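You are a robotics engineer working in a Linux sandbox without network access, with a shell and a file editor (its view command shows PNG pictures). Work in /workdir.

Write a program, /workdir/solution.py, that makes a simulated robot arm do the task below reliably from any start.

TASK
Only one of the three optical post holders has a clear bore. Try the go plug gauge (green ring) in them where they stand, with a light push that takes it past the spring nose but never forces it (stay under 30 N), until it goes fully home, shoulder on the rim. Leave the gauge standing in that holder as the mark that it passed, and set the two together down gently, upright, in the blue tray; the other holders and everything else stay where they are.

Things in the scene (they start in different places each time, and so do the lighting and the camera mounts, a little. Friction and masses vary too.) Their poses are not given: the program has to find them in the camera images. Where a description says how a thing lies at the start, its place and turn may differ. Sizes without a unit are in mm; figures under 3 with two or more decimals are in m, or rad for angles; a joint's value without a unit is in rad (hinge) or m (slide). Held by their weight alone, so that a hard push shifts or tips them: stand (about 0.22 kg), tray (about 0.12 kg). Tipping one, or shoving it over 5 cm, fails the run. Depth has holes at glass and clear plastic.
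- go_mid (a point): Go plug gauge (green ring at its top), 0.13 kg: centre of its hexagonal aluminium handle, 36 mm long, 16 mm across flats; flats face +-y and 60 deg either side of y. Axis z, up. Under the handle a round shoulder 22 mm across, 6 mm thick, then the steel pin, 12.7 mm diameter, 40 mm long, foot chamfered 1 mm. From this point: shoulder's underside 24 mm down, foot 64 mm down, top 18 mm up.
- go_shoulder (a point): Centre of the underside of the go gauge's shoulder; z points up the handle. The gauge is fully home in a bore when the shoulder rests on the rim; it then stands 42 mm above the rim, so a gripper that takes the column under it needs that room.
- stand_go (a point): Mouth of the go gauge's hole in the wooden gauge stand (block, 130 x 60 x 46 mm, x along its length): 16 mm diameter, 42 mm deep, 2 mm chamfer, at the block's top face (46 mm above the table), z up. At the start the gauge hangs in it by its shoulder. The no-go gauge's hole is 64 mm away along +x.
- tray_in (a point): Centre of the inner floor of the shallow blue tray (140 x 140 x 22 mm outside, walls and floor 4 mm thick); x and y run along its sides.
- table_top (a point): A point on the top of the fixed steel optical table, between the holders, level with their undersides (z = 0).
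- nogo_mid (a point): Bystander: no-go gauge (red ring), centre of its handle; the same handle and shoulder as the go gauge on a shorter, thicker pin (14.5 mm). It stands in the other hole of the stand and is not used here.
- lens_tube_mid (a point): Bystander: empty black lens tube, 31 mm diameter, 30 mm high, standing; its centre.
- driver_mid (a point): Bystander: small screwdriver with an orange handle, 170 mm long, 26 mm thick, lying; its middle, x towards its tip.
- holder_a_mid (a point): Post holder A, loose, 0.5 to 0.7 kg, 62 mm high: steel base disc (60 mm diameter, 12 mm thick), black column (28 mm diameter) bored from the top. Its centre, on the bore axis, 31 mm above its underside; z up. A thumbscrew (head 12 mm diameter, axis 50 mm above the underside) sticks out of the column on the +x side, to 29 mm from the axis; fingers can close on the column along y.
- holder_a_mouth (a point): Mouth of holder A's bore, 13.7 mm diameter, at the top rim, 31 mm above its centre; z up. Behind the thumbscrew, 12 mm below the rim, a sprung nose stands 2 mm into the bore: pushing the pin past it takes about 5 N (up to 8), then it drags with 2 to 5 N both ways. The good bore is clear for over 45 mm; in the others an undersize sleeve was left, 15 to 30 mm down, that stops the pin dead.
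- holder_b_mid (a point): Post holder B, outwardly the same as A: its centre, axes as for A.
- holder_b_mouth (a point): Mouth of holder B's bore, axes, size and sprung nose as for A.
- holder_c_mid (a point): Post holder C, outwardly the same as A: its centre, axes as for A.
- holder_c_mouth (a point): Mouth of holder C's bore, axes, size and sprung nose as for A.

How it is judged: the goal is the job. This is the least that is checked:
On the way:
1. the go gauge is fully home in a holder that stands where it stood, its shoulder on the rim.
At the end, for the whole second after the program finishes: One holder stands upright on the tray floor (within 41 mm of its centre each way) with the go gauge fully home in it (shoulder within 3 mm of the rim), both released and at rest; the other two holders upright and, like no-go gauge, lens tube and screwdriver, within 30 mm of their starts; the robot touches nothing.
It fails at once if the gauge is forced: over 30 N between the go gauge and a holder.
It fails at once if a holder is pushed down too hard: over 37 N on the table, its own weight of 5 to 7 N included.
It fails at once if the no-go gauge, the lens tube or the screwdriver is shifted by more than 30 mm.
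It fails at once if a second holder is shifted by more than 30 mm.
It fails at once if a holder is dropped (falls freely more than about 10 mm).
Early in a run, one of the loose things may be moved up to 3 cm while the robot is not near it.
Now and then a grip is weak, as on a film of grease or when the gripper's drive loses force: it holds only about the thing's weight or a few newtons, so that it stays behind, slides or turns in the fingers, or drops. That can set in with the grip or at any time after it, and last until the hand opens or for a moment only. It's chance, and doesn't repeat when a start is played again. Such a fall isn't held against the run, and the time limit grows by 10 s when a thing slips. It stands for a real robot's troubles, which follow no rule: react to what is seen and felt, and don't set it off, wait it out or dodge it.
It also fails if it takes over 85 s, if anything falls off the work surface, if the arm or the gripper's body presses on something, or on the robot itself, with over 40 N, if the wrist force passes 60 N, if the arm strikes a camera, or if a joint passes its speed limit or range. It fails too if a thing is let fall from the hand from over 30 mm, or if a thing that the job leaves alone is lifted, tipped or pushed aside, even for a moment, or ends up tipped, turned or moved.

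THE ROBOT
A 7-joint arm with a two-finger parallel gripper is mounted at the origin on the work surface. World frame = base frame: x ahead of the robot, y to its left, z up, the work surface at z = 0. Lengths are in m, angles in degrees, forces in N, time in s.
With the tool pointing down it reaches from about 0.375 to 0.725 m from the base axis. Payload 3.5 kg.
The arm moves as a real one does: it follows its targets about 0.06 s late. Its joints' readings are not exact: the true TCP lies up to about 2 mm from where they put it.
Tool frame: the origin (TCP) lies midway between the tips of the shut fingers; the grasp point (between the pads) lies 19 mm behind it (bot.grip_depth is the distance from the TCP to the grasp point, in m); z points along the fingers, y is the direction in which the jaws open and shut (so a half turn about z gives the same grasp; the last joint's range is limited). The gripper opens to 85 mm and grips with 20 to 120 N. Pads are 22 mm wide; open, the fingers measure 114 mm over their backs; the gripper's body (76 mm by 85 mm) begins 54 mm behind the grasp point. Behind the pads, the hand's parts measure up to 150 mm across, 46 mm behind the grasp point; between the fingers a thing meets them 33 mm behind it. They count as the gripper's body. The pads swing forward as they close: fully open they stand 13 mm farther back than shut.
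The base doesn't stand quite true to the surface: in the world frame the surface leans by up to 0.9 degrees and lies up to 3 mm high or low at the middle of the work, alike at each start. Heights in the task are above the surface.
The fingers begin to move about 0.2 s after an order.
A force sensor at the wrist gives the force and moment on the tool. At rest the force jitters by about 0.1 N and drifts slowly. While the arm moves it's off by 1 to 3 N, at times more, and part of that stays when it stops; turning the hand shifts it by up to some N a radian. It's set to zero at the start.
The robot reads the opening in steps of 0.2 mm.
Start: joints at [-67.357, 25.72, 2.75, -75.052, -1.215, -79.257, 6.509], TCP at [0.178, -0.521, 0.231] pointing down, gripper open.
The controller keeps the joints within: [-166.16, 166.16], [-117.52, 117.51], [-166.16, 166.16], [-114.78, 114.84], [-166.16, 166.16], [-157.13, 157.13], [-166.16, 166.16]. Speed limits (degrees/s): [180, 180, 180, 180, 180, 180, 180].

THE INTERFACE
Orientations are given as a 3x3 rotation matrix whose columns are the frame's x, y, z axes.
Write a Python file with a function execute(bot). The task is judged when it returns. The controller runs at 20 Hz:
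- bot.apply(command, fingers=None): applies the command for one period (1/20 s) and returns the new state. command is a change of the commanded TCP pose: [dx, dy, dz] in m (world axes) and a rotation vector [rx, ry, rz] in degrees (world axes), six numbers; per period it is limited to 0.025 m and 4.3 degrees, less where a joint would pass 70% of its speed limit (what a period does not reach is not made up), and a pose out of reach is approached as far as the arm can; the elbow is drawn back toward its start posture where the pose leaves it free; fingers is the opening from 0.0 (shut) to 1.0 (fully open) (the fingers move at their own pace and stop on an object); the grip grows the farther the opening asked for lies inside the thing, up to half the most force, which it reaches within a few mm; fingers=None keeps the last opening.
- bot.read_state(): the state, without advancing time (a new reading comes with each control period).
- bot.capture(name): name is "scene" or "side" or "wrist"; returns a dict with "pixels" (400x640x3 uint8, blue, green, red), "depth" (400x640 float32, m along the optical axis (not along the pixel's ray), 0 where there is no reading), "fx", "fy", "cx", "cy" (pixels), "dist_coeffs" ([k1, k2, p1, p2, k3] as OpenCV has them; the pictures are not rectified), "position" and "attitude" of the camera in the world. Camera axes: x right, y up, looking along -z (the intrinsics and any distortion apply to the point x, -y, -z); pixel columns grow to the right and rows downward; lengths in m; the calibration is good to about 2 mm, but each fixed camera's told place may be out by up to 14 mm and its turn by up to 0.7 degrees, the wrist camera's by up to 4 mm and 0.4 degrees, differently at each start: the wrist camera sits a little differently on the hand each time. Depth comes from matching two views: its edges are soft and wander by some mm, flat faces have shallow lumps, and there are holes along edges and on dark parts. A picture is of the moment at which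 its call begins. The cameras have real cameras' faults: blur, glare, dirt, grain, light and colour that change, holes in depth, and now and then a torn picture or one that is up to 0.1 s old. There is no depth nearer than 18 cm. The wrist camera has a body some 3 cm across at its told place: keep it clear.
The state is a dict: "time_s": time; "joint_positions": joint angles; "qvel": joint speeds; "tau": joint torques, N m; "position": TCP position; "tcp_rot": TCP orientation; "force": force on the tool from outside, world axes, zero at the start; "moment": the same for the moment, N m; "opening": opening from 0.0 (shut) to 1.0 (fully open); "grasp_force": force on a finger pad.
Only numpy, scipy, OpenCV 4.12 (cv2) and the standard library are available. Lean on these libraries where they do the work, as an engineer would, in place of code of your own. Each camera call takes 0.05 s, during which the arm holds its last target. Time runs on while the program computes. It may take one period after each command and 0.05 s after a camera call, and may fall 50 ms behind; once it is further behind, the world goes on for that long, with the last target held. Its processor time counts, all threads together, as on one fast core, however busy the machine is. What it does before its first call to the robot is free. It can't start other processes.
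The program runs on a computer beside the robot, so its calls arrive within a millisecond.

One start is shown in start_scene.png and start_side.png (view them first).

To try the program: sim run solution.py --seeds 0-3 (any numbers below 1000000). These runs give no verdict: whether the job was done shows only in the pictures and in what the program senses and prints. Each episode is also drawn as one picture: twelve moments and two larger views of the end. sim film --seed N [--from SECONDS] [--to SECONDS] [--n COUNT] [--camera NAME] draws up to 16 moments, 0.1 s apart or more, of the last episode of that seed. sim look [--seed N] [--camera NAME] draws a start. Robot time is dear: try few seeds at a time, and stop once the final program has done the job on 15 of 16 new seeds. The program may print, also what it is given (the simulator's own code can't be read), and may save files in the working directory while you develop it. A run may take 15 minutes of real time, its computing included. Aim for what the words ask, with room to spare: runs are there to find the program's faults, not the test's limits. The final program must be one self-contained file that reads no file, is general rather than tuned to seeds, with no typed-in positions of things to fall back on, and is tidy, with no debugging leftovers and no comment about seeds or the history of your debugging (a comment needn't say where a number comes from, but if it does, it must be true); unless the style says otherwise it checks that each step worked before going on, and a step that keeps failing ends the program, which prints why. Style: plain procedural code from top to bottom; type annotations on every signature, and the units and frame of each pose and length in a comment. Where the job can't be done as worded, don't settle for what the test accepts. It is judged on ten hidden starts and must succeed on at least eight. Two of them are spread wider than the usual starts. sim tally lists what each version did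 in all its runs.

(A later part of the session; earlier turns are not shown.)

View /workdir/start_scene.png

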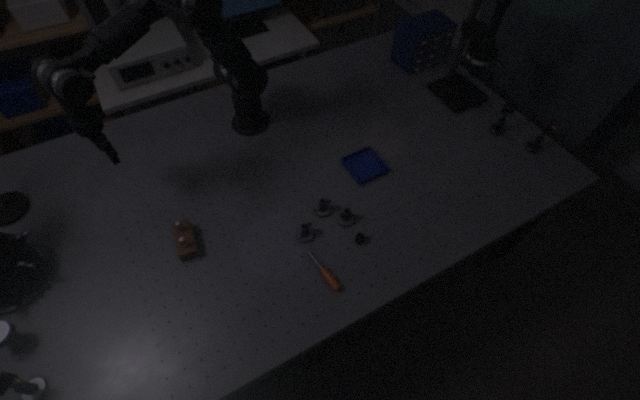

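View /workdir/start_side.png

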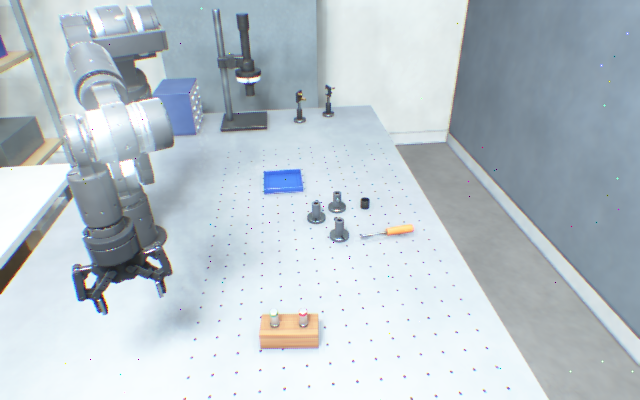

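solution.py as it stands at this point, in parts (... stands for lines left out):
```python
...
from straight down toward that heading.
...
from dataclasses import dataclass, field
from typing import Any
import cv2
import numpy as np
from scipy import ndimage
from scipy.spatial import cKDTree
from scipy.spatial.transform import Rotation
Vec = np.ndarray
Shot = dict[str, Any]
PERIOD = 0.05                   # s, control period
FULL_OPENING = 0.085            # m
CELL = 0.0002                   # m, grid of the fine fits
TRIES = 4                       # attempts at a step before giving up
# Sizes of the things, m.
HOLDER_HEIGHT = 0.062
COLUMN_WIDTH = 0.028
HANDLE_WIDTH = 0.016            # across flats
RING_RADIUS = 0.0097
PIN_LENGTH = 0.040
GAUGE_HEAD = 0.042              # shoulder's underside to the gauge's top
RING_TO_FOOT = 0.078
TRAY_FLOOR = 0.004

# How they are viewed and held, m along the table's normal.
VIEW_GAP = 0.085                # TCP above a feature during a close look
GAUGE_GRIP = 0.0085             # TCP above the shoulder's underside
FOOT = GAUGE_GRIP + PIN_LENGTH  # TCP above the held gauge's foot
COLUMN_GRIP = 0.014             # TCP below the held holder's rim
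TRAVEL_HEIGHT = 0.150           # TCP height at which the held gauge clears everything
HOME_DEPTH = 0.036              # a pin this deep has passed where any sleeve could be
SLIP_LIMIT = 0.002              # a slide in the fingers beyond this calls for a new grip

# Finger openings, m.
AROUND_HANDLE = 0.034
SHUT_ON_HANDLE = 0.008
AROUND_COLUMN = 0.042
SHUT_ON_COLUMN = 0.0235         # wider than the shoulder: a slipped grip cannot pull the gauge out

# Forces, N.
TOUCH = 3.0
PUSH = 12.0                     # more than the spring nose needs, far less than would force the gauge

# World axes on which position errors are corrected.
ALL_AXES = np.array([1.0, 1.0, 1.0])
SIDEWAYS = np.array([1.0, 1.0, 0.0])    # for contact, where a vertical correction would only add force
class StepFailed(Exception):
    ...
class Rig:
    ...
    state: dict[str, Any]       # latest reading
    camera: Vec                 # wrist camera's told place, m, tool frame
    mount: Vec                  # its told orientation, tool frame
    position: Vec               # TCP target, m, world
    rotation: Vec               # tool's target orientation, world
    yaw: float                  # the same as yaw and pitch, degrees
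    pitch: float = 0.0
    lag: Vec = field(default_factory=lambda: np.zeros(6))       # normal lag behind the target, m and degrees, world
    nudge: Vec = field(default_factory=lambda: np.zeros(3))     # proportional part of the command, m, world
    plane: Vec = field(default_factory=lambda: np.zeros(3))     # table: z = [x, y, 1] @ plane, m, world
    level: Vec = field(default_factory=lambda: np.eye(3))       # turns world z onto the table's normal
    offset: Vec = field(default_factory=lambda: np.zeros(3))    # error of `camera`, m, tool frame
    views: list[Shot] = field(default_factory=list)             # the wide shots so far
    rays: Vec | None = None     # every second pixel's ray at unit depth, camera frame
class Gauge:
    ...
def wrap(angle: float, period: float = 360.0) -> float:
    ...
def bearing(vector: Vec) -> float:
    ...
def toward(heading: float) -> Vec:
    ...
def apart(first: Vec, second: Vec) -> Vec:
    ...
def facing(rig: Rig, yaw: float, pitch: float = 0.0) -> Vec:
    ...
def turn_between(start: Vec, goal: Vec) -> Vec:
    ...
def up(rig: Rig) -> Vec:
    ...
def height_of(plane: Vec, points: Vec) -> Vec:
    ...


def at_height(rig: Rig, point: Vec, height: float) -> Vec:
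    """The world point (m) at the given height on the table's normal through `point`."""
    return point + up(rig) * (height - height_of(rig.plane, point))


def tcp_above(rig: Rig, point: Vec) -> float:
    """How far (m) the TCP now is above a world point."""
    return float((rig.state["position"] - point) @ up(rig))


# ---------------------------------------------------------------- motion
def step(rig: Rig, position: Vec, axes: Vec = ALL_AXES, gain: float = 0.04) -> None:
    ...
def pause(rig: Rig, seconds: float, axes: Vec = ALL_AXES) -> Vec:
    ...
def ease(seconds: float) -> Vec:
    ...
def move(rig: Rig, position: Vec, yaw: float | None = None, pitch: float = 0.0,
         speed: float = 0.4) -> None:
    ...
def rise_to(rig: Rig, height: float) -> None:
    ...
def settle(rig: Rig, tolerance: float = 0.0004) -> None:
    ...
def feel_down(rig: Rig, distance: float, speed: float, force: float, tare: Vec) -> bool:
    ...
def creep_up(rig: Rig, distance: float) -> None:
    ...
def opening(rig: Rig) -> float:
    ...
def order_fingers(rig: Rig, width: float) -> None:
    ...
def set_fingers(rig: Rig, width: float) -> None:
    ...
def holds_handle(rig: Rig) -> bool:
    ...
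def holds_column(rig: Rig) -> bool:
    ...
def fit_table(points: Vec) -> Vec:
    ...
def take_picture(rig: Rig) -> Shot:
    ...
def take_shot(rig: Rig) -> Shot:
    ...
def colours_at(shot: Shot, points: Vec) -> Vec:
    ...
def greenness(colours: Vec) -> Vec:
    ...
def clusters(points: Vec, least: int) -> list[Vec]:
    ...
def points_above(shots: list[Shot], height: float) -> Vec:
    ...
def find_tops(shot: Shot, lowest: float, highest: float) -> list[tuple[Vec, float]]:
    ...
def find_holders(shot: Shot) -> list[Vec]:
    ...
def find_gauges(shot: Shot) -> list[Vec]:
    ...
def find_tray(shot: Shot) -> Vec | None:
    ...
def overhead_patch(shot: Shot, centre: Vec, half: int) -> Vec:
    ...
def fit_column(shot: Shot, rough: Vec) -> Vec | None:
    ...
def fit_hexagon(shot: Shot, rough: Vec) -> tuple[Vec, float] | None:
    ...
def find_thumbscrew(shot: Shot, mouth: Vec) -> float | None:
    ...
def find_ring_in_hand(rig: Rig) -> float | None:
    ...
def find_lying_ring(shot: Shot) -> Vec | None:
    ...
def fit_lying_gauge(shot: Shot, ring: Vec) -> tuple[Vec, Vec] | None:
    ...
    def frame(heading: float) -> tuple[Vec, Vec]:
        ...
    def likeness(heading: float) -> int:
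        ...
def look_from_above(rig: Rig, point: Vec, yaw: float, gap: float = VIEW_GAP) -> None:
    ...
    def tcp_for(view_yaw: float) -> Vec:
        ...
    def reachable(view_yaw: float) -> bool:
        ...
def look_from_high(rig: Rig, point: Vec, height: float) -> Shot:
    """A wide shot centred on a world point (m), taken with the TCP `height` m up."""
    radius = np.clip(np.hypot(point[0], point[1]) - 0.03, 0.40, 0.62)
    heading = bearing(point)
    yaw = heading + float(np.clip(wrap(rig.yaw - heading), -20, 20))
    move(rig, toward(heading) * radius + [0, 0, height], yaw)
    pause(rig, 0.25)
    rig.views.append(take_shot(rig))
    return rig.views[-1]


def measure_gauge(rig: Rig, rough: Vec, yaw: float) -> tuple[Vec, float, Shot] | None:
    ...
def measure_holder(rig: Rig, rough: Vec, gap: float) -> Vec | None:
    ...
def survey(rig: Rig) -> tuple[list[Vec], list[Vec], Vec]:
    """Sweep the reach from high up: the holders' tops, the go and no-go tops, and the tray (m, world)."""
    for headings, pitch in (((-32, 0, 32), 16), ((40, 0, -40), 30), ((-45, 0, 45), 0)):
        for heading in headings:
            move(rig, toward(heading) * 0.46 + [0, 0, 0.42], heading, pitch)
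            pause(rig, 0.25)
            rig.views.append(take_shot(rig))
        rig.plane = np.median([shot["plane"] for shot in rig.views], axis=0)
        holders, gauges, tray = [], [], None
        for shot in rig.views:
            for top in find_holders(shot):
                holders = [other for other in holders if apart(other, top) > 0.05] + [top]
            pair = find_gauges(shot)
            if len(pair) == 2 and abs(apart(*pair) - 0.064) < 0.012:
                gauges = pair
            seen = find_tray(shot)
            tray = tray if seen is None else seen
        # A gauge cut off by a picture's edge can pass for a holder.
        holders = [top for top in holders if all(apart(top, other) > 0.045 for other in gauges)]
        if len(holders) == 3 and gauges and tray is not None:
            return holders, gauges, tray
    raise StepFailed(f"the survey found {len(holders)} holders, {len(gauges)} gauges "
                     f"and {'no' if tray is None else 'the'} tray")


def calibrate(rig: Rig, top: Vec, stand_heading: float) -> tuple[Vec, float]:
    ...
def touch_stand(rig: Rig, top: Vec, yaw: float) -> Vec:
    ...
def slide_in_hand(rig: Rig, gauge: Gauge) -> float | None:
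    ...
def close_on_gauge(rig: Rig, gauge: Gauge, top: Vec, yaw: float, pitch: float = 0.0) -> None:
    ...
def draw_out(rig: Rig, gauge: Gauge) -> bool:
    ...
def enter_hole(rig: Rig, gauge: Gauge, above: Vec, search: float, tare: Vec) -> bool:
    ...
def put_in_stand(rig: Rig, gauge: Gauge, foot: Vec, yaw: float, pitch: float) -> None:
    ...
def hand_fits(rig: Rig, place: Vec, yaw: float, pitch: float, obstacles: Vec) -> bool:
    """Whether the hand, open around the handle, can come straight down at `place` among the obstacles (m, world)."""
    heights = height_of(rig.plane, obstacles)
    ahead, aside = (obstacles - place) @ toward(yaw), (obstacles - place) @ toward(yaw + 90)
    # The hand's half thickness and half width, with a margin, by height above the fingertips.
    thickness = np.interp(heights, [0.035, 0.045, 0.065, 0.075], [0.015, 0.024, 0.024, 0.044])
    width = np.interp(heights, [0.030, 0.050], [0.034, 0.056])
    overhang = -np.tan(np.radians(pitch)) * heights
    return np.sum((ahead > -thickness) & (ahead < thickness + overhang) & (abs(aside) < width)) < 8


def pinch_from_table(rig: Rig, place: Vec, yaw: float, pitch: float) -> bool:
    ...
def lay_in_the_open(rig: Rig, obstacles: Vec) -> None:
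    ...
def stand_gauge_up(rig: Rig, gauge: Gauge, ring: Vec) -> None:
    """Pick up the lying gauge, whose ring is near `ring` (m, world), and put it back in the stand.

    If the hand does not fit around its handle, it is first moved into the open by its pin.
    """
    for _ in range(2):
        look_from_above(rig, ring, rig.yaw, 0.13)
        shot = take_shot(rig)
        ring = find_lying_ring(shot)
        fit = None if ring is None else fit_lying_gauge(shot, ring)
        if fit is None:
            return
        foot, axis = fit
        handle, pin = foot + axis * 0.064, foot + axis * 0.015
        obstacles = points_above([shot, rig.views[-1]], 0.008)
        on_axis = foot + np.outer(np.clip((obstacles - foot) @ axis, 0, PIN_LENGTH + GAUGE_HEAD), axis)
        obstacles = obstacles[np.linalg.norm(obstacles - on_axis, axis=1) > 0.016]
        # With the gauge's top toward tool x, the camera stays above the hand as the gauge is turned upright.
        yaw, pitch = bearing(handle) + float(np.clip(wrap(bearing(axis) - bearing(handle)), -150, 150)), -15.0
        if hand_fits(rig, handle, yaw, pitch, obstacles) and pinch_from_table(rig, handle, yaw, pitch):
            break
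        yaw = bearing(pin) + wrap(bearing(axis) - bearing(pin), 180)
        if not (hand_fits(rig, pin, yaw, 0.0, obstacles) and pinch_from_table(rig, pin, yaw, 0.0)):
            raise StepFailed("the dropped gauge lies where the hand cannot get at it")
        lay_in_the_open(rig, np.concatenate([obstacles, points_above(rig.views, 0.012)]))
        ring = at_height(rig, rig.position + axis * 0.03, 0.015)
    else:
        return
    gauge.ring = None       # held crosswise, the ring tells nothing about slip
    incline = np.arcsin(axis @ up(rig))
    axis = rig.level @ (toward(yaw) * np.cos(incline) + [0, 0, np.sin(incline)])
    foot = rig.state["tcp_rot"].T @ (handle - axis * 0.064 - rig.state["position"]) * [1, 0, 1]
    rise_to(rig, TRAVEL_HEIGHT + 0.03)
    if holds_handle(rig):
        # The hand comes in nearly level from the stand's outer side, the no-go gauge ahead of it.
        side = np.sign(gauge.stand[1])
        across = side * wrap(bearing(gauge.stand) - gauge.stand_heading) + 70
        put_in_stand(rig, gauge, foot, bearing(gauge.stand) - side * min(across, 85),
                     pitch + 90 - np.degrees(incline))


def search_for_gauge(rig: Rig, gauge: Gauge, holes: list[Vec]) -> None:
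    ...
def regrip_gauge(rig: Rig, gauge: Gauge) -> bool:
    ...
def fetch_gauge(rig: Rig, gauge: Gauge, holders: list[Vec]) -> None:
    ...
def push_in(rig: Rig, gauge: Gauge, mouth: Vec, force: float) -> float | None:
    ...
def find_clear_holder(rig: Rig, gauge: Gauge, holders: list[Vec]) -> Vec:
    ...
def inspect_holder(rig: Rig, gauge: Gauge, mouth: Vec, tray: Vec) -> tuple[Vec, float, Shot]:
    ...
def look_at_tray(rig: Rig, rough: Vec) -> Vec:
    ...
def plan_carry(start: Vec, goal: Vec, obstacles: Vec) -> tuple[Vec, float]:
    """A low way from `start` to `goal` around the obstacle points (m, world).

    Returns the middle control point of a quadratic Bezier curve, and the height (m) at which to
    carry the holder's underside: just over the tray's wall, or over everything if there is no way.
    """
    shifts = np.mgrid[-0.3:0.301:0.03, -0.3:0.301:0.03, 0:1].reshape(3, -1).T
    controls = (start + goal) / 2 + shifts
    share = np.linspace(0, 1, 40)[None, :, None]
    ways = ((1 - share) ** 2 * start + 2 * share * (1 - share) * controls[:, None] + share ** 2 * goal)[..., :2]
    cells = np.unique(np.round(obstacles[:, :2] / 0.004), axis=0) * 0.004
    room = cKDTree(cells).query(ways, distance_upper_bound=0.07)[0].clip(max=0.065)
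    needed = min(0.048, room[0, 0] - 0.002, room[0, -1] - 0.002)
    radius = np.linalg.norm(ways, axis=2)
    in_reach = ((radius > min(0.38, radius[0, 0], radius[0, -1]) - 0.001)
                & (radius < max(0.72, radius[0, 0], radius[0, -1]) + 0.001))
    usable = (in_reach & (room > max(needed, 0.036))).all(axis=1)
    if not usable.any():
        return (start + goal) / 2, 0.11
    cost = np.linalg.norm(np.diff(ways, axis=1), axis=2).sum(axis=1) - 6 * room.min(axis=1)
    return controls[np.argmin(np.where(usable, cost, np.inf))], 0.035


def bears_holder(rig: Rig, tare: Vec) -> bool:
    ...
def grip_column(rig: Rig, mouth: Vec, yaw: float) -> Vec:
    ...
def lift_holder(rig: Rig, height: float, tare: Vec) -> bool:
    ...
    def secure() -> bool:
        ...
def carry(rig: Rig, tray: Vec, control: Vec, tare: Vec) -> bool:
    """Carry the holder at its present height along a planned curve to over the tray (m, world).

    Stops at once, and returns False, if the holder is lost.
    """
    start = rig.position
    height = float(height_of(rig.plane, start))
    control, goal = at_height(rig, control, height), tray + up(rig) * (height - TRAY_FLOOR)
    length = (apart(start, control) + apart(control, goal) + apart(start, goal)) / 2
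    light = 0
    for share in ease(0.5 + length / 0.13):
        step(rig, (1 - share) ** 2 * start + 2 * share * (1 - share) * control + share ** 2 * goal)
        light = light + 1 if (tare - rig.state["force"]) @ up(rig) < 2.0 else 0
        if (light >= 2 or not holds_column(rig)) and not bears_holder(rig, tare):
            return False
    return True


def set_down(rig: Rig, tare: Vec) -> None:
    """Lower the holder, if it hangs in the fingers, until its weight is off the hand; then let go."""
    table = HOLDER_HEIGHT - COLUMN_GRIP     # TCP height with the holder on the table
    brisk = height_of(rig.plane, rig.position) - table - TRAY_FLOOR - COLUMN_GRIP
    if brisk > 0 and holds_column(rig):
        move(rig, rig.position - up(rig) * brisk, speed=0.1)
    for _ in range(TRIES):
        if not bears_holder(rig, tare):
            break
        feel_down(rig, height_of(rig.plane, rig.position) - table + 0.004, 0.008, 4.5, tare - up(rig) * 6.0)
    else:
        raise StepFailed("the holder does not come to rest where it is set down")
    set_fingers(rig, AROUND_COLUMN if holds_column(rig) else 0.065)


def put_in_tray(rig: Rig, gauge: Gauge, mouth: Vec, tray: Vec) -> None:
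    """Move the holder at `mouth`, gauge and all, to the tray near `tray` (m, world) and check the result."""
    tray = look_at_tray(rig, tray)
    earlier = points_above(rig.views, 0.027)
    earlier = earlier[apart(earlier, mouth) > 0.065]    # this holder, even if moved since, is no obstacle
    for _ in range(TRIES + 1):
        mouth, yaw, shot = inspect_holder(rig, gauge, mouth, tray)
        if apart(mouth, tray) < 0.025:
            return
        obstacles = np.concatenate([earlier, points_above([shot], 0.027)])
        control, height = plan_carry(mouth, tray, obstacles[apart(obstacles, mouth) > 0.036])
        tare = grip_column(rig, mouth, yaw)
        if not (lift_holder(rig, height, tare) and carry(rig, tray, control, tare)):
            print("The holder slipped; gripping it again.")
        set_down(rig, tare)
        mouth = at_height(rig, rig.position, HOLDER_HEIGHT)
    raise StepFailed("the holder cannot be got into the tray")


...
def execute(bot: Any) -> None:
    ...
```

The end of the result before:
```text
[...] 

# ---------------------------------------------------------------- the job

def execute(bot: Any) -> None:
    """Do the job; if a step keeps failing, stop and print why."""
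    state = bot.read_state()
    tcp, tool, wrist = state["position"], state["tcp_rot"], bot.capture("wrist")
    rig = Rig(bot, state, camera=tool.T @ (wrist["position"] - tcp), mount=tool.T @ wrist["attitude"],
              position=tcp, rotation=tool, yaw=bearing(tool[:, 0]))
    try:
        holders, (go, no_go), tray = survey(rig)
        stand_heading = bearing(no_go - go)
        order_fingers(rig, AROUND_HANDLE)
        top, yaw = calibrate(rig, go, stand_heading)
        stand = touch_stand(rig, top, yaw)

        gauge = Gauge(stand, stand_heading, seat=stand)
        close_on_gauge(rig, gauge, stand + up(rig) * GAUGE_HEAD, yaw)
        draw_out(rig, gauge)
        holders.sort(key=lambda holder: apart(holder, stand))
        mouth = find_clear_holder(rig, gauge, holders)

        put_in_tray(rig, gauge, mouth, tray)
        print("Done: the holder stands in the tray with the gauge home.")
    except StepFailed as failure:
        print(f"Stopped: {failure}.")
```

```bash
cd /workdir; cat > ed7.py <<'E'
exec(open('ed.py').read())
a=s.index('def set_down');b=s.index('def put_in_tray')
s=s[:a]+'''def set_down(rig: Rig, tare: Vec) -> None:
    """Lower the holder, if it is still in the fingers, until its weight is off the hand; then let go."""
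    for attempt in range(TRIES):
        room = float(height_of(rig.plane, rig.position)) - (HOLDER_HEIGHT - COLUMN_GRIP)
        hanging = bears_holder(rig, tare)
        if not hanging and (attempt > 0 or room < 0.010 or not holds_column(rig)):
            set_fingers(rig, AROUND_COLUMN if holds_column(rig) else CLEAR_OF_GAUGE)
            return
        # The brisk part leaves room for the tray's floor and for any slide in the fingers.
        brisk = max(room - TRAY_FLOOR - COLUMN_GRIP, 0.0) if hanging else 0.0
        move(rig, rig.position - up(rig) * brisk, speed=0.1)
        feel_down(rig, room - brisk + 0.004, 0.008, 1.5 * TOUCH, pause(rig, 0.15, SIDEWAYS))
    raise StepFailed("the holder does not come to rest where it is set down")


'''+s[b:]
rep("SHUT_ON_COLUMN = 0.0235","CLEAR_OF_GAUGE = 0.065\nSHUT_ON_COLUMN = 0.0235")
rep("np.hypot(point[0], point[1]) - 0.03, 0.40, 0.62)","np.hypot(point[0], point[1]) - 0.02, 0.40, 0.70)")
rep("TRAY_FLOOR = 0.004","GAUGE_SPACING = 0.064           # between the stand's two holes\nTRAY_FLOOR = 0.004")
rep("apart(*pair) - 0.064","apart(*pair) - GAUGE_SPACING")
rep("RING_TO_FOOT = 0.078","RING_TO_FOOT = 0.078\nHANDLE_TO_FOOT = 0.064          # from the handle's centre")
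rep("foot + axis * 0.064,","foot + axis * HANDLE_TO_FOOT,");rep("handle - axis * 0.064","handle - axis * HANDLE_TO_FOOT")
rep('''    """Whether the hand, open around the handle, can come straight down at `place` among the obstacles (m, world)."""''','''    """Whether the part-open hand can come straight down at `place` among the obstacles (m, world)."""''')
rep('''        yaw, pitch = bearing(handle) + float(np.clip(wrap(bearing(axis) - bearing(handle)), -150, 150)), -15.0
''','''        yaw = bearing(handle) + float(np.clip(wrap(bearing(axis) - bearing(handle)), -150, 150))
        pitch = -15.0       # so that the hand ends short of level, its wrist off the table
''')
rep('''    ways = ((1 - share) ** 2 * start + 2 * share * (1 - share) * controls[:, None] + share ** 2 * goal)[..., :2]
''','''    ways = bezier(start, controls[:, None], goal, share)[..., :2]
''')
rep("(1 - share) ** 2 * start + 2 * share * (1 - share) * control + share ** 2 * goal","bezier(start, control, goal, share)")
rep('''def tcp_above(''','''def bezier(start: Vec, control: Vec, goal: Vec, share: Vec | float) -> Vec:
    """The world point (m) at `share` of the way along a quadratic Bezier curve."""
    return (1 - share) ** 2 * start + 2 * share * (1 - share) * control + share ** 2 * goal


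def tcp_above(''')
rep("    lag: Vec = field(default_factory=lambda: np.zeros(6))       # normal lag behind the target, m and degrees, world","    lag: Vec = field(default_factory=lambda: np.zeros(6))       # expected lag, m and degrees, world")
open('solution.py','w').write(s)
E
python3 ed7.py; awk 'length>110{print FILENAME": "FNR}' solution.py; wc -l solution.py; sim run solution.py --seeds 100-103
```

```text
1109 solution.py
seed 100: ran (47.83 s, 0.38 s of it while the program computed)
  peaks (forces smoothed over 0.04 s; joint_speed as a share of its limit): {'wrist_N': 18.49, 'joint_speed': 0.49}
  printed:
    Holder 1: the pin stops 17.8 mm down.
    Holder 2: the pin stops 39.6 mm down.
    Done: the holder stands in the tray with the gauge home.
seed 101: ran (53.98 s, 0.58 s of it while the program computed)
  peaks (forces smoothed over 0.04 s; joint_speed as a share of its limit): {'wrist_N': 18.31, 'joint_speed': 0.45}
  printed:
    Holder 1: the pin stops 39.9 mm down.
    The holder slipped; gripping it again.
    Done: the holder stands in the tray with the gauge home.
seed 102: ran (61.63 s, 0.48 s of it while the program computed)
  peaks (forces smoothed over 0.04 s; joint_speed as a share of its limit): {'wrist_N': 14.4, 'joint_speed': 0.49}
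  printed:
    The gauge slipped; gripping it again.
    Holder 1: the pin stops 18.5 mm down.
    Holder 2: the pin stops 28.4 mm down.
    Holder 3: the pin stops 40.5 mm down.
    Done: the holder stands in the tray with the gauge home.
seed 103: ran (47.32 s, 0.22 s of it while the program computed)
  peaks (forces smoothed over 0.04 s; joint_speed as a share of its limit): {'wrist_N': 17.06, 'joint_speed': 0.45}
  printed:
    Holder 1: the pin stops 40.7 mm down.
    Done: the holder stands in the tray with the gauge home.
seed 100 drawn, picture: /workdir/pics/film_28_100.png
seed 101 drawn, picture: /workdir/pics/film_28_101.png
seed 102 drawn, picture: /workdir/pics/film_28_102.png
seed 103 drawn, picture: /workdir/pics/film_28_103.png
4 run
```

```bash
cd /workdir; cat > ends.py <<'E'
import sys,cv2,glob,numpy as np,os
ims=[]
for s in sys.argv[1:]:
    i=cv2.imread(max(glob.glob(f'pics/film_*_{s}.png'),key=os.path.getmtime))
    r=np.hstack([np.vstack([i[:225,:300],i[450:675,900:]]),i[675:]]);cv2.putText(r,s,(320,60),0,1,(0,0,255),2);ims.append(cv2.resize(r,None,fx=.66,fy=.66,interpolation=cv2.INTER_AREA))
ims+=[ims[0]*0]*(len(ims)%2)
cv2.imwrite('m.png',np.vstack([np.hstack(ims[i:i+2]) for i in range(0,len(ims),2)]))
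E
sim run solution.py --seeds 104-107; python3 ends.py 100 101 102 103 104 105 106 107
```

View /workdir/m.png

```text
seed 104: ran (43.1 s, 0.4 s of it while the program computed)
  peaks (forces smoothed over 0.04 s; joint_speed as a share of its limit): {'wrist_N': 17.22, 'joint_speed': 0.45}
  printed:
    Holder 1: the pin stops 39.2 mm down.
    Done: the holder stands in the tray with the gauge home.
seed 105: ran (49.65 s, 0.75 s of it while the program computed)
  peaks (forces smoothed over 0.04 s; joint_speed as a share of its limit): {'wrist_N': 15.9, 'joint_speed': 0.45}
  printed:
    Holder 1: the pin stops 17.7 mm down.
    Holder 2: the pin stops 39.4 mm down.
    Done: the holder stands in the tray with the gauge home.
seed 106: ran (55.53 s, 0.28 s of it while the program computed)
  peaks (forces smoothed over 0.04 s; joint_speed as a share of its limit): {'wrist_N': 16.13, 'joint_speed': 0.47}
  printed:
    Holder 1: the pin stops 27.5 mm down.
    Holder 2: the pin stops 17.6 mm down.
    Holder 3: the pin stops 39.6 mm down.
    Done: the holder stands in the tray with the gauge home.
seed 107: ran (54.56 s, 0.36 s of it while the program computed)
  peaks (forces smoothed over 0.04 s; joint_speed as a share of its limit): {'wrist_N': 17.17, 'joint_speed': 0.46}
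  printed:
    Holder 1: the pin stops 27.6 mm down.
    Holder 2: the pin stops 17.6 mm down.
    Holder 3: the pin stops 39.5 mm down.
    Done: the holder stands in the tray with the gauge home.
seed 104 drawn, picture: /workdir/pics/film_32_104.png
seed 105 drawn, picture: /workdir/pics/film_32_105.png
seed 106 drawn, picture: /workdir/pics/film_32_106.png
seed 107 drawn, picture: /workdir/pics/film_32_107.png
4 run
```

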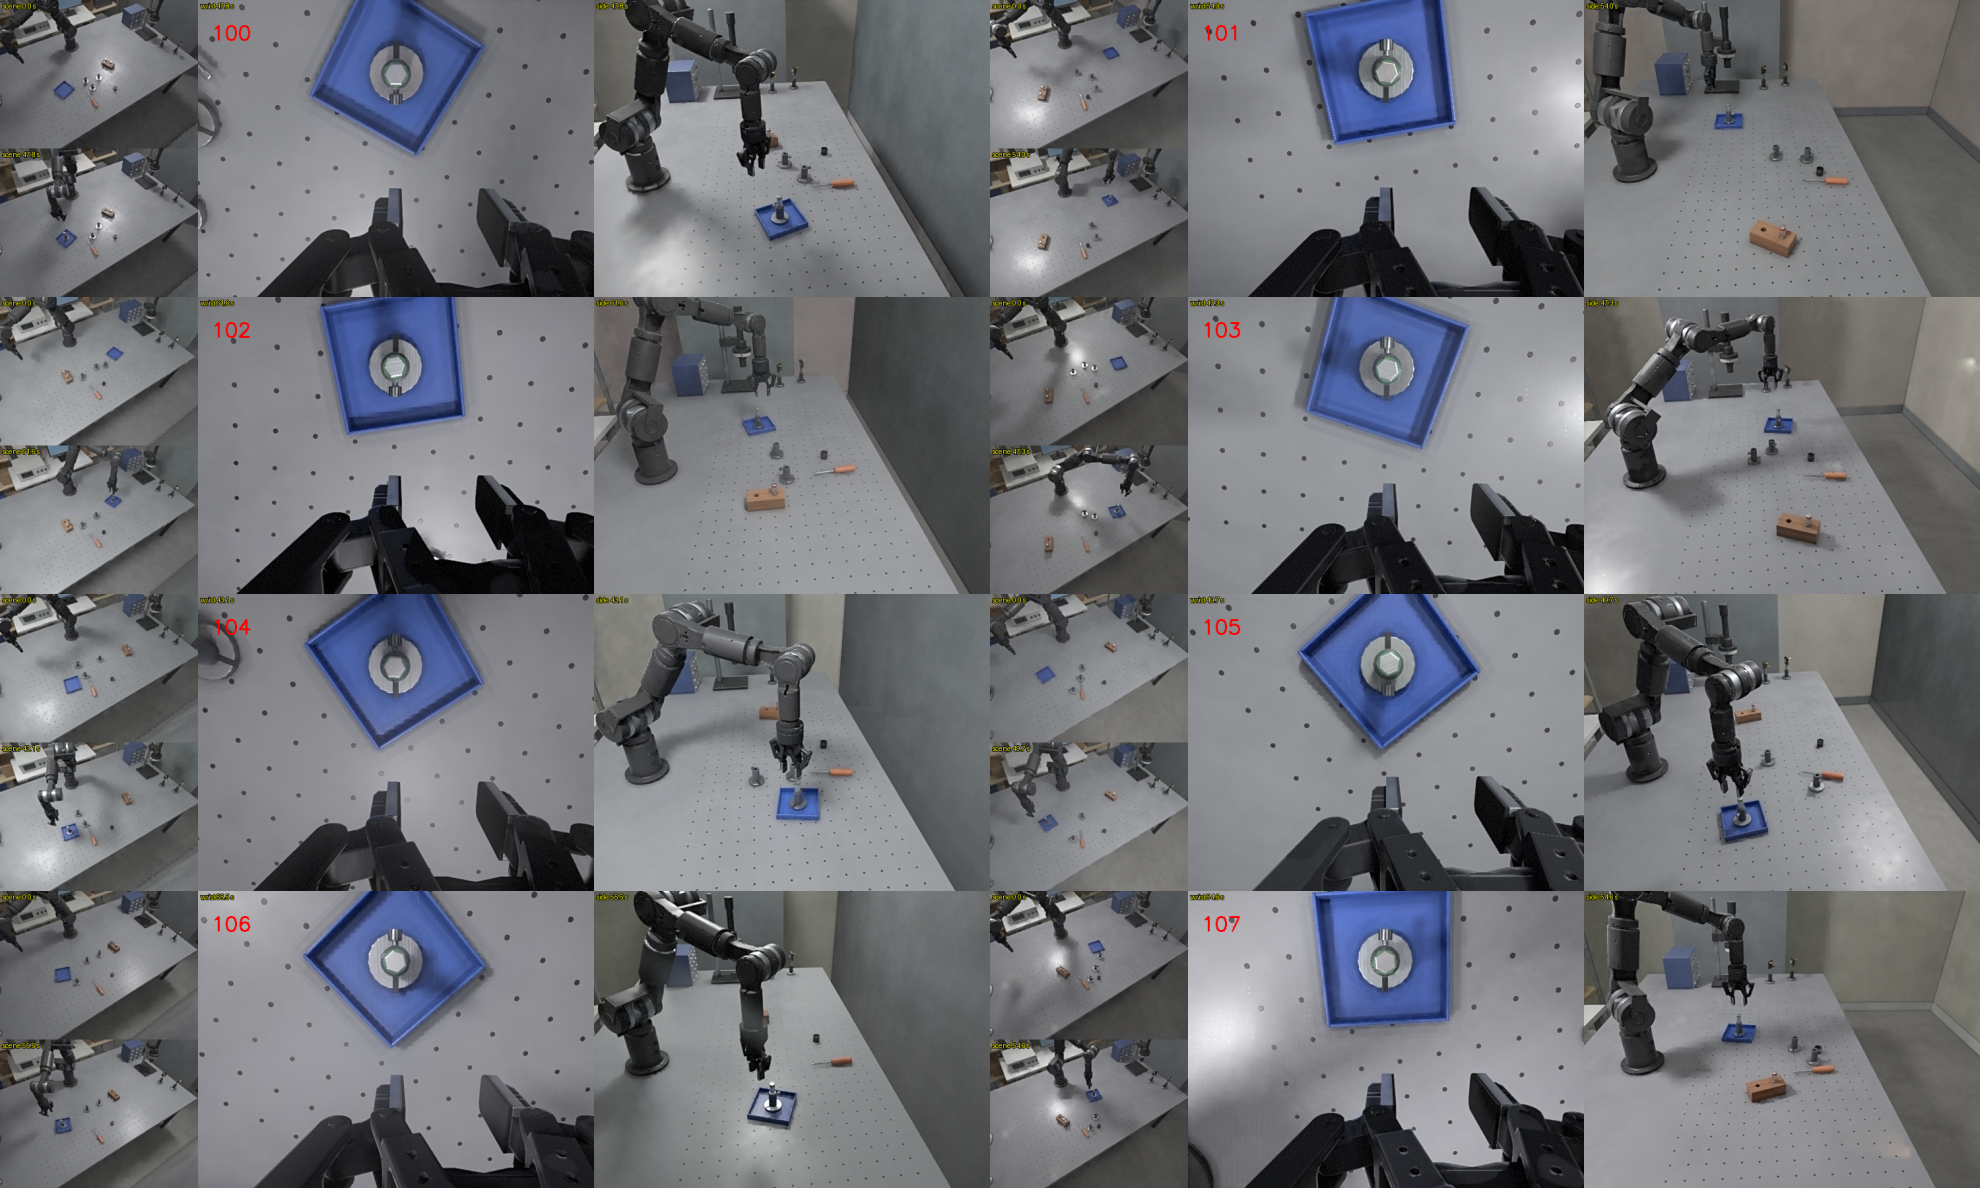

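```bash
cd /workdir; sim run solution.py --seeds 108-111; sim run solution.py --seeds 112-115; python3 ends.py 108 109 110 111 112 113 114 115
```

View /workdir/m.png

```text
seed 108: ran (49.13 s, 0.28 s of it while the program computed)
  peaks (forces smoothed over 0.04 s; joint_speed as a share of its limit): {'wrist_N': 13.08, 'joint_speed': 0.47}
  printed:
    Holder 1: the pin stops 17.7 mm down.
    Holder 2: the pin stops 39.5 mm down.
    Done: the holder stands in the tray with the gauge home.
seed 109: ran (56.47 s, 0.12 s of it while the program computed)
  peaks (forces smoothed over 0.04 s; joint_speed as a share of its limit): {'wrist_N': 15.83, 'joint_speed': 0.5}
  printed:
    Holder 1: the pin stops 27.2 mm down.
    Holder 2: the pin stops 16.9 mm down.
    Holder 3: the pin stops 38.5 mm down.
    Done: the holder stands in the tray with the gauge home.
seed 110: ran (47.26 s, 0.11 s of it while the program computed)
  peaks (forces smoothed over 0.04 s; joint_speed as a share of its limit): {'wrist_N': 15.35, 'joint_speed': 0.63}
  printed:
    Holder 1: the pin stops 39.3 mm down.
    Done: the holder stands in the tray with the gauge home.
seed 111: ran (49.05 s, 0.4 s of it while the program computed)
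  peaks (forces smoothed over 0.04 s; joint_speed as a share of its limit): {'wrist_N': 15.34, 'joint_speed': 0.46}
  printed:
    Holder 1: the pin stops 40.6 mm down.
    Done: the holder stands in the tray with the gauge home.
seed 108 drawn, picture: /workdir/pics/film_36_108.png
seed 109 drawn, picture: /workdir/pics/film_36_109.png
seed 110 drawn, picture: /workdir/pics/film_36_110.png
seed 111 drawn, picture: /workdir/pics/film_36_111.png
4 run
seed 112: ran (49.7 s, 0.1 s of it while the program computed)
  peaks (forces smoothed over 0.04 s; joint_speed as a share of its limit): {'wrist_N': 17.94, 'joint_speed': 0.46}
  printed:
    Holder 1: the pin stops 17.6 mm down.
    Holder 2: the pin stops 39.7 mm down.
    Done: the holder stands in the tray with the gauge home.
seed 113: ran (50.85 s, 0.05 s of it while the program computed)
  peaks (forces smoothed over 0.04 s; joint_speed as a share of its limit): {'wrist_N': 16.39, 'joint_speed': 0.48}
  printed:
    Holder 1: the pin stops 27.7 mm down.
    Holder 2: the pin stops 39.4 mm down.
    Done: the holder stands in the tray with the gauge home.
seed 114: ran (51.85 s, 0.3 s of it while the program computed)
  peaks (forces smoothed over 0.04 s; joint_speed as a share of its limit): {'wrist_N': 14.62, 'joint_speed': 0.47}
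  printed:
    Holder 1: the pin stops 39.9 mm down.
    The holder slipped; gripping it again.
    Done: the holder stands in the tray with the gauge home.
seed 115: ran (61.35 s, 0.1 s of it while the program computed)
  peaks (forces smoothed over 0.04 s; joint_speed as a share of its limit): {'wrist_N': 17.16, 'joint_speed': 0.5}
  printed:
    The gauge slipped; gripping it again.
    Holder 1: the pin stops 18.3 mm down.
    Holder 2: the pin stops 27.9 mm down.
    Holder 3: the pin stops 40.1 mm down.
    Done: the holder stands in the tray with the gauge home.
seed 112 drawn, picture: /workdir/pics/film_40_112.png
seed 113 drawn, picture: /workdir/pics/film_40_113.png
seed 114 drawn, picture: /workdir/pics/film_40_114.png
seed 115 drawn, picture: /workdir/pics/film_40_115.png
4 run
```

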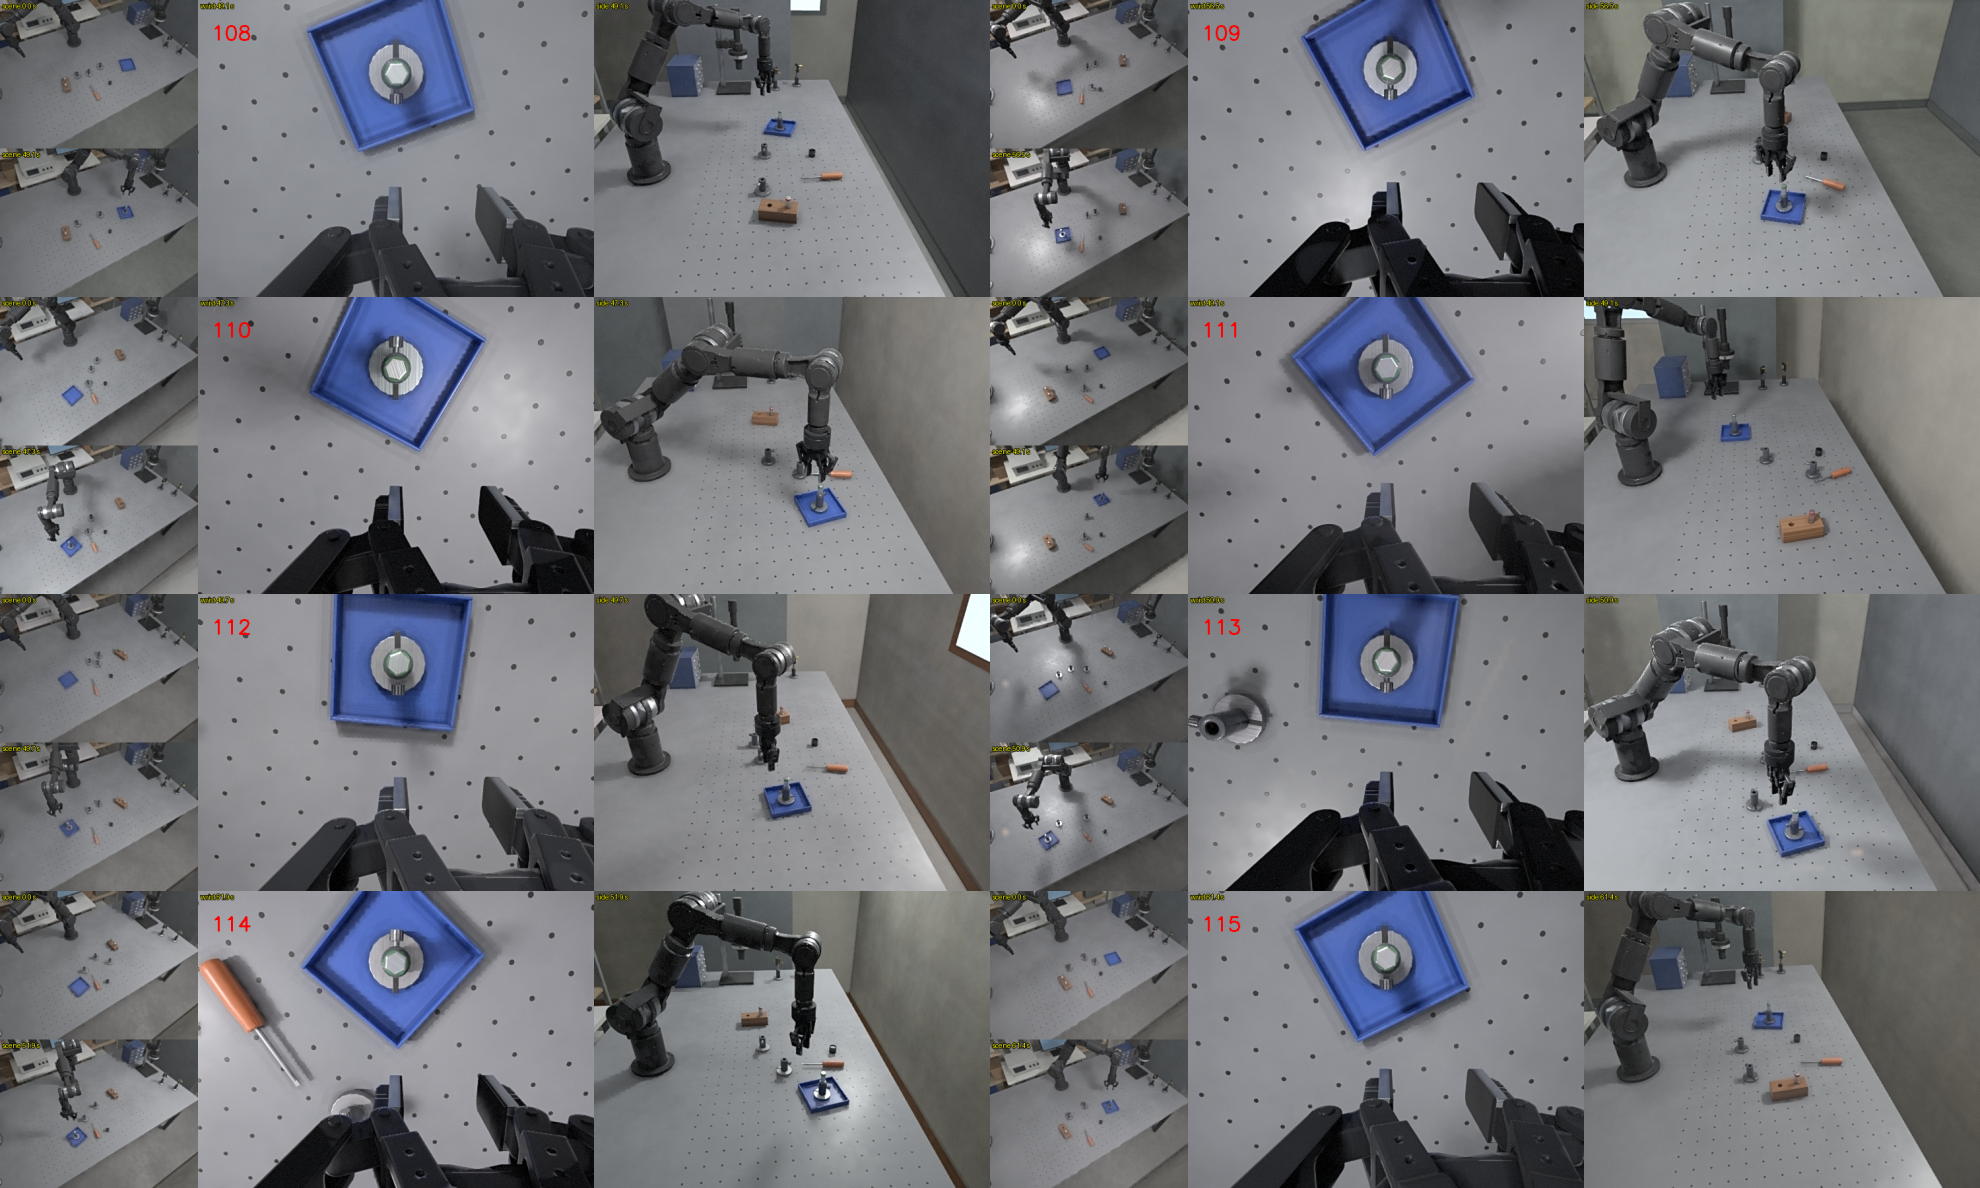

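```bash
cd /workdir; sim tally | tail -25; rm -rf d __pycache__ dev.py ed*.py e2.py e3.py p0.py p1.py a.py v.py lib.py off.py plot.py inj.py harness.py ends.py a.png b.png m.png m2.png; ls; grep -n -i "seed\|debug\|open(" solution.py
```

```text
versions 1-1: 1 runs
version 2, p1.py: 3 runs, on seeds 1-3; peak wrist force 2 N, highest fall 0 mm, largest shift of a thing to be left alone 0 mm
version 3, dev.py: 2 runs, on seeds 4-5; peak wrist force 2 N, highest fall 0 mm, largest shift of a thing to be left alone 0 mm
version 4, dev.py: 2 runs, on seeds 5-6; peak wrist force 19 N, highest fall 0 mm, largest shift of a thing to be left alone 2 mm
version 5, dev.py: 4 runs, on seeds 7-10; peak wrist force 16 N, highest fall 0 mm, largest shift of a thing to be left alone 381 mm
version 6, dev.py: 1 runs, on seeds 9; peak wrist force 12 N, highest fall 0 mm, largest shift of a thing to be left alone 0 mm
version 7, dev.py: 4 runs, on seeds 8-9,11-12; peak wrist force 22 N, highest fall 0 mm, largest shift of a thing to be left alone 424 mm
version 8, dev.py: 2 runs, on seeds 13-14; peak wrist force 61 N, highest fall 73 mm, largest shift of a thing to be left alone 6 mm
version 9, dev.py: 2 runs, on seeds 13-14; peak wrist force 16 N, highest fall 63 mm, largest shift of a thing to be left alone 307 mm
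version 10, dev.py: 1 runs, on seeds 15; peak wrist force 19 N, highest fall 27 mm, largest shift of a thing to be left alone 300 mm
version 11, dev.py: 1 runs, on seeds 12; peak wrist force 14 N, highest fall 0 mm, largest shift of a thing to be left alone 410 mm
version 12, dev.py: 1 runs, on seeds 16; peak wrist force 16 N, highest fall 6 mm, largest shift of a thing to be left alone 349 mm
version 13, solution.py as it stands: 16 runs, on seeds 100-115; peak wrist force 18 N, highest fall 1 mm, largest shift of a thing to be left alone 472 mm
pics
solution.py
start_scene.png
start_side.png
769:def lay_in_the_open(rig: Rig, obstacles: Vec) -> None:
809:        lay_in_the_open(rig, np.concatenate([obstacles, points_above(rig.views, 0.012)]))
```

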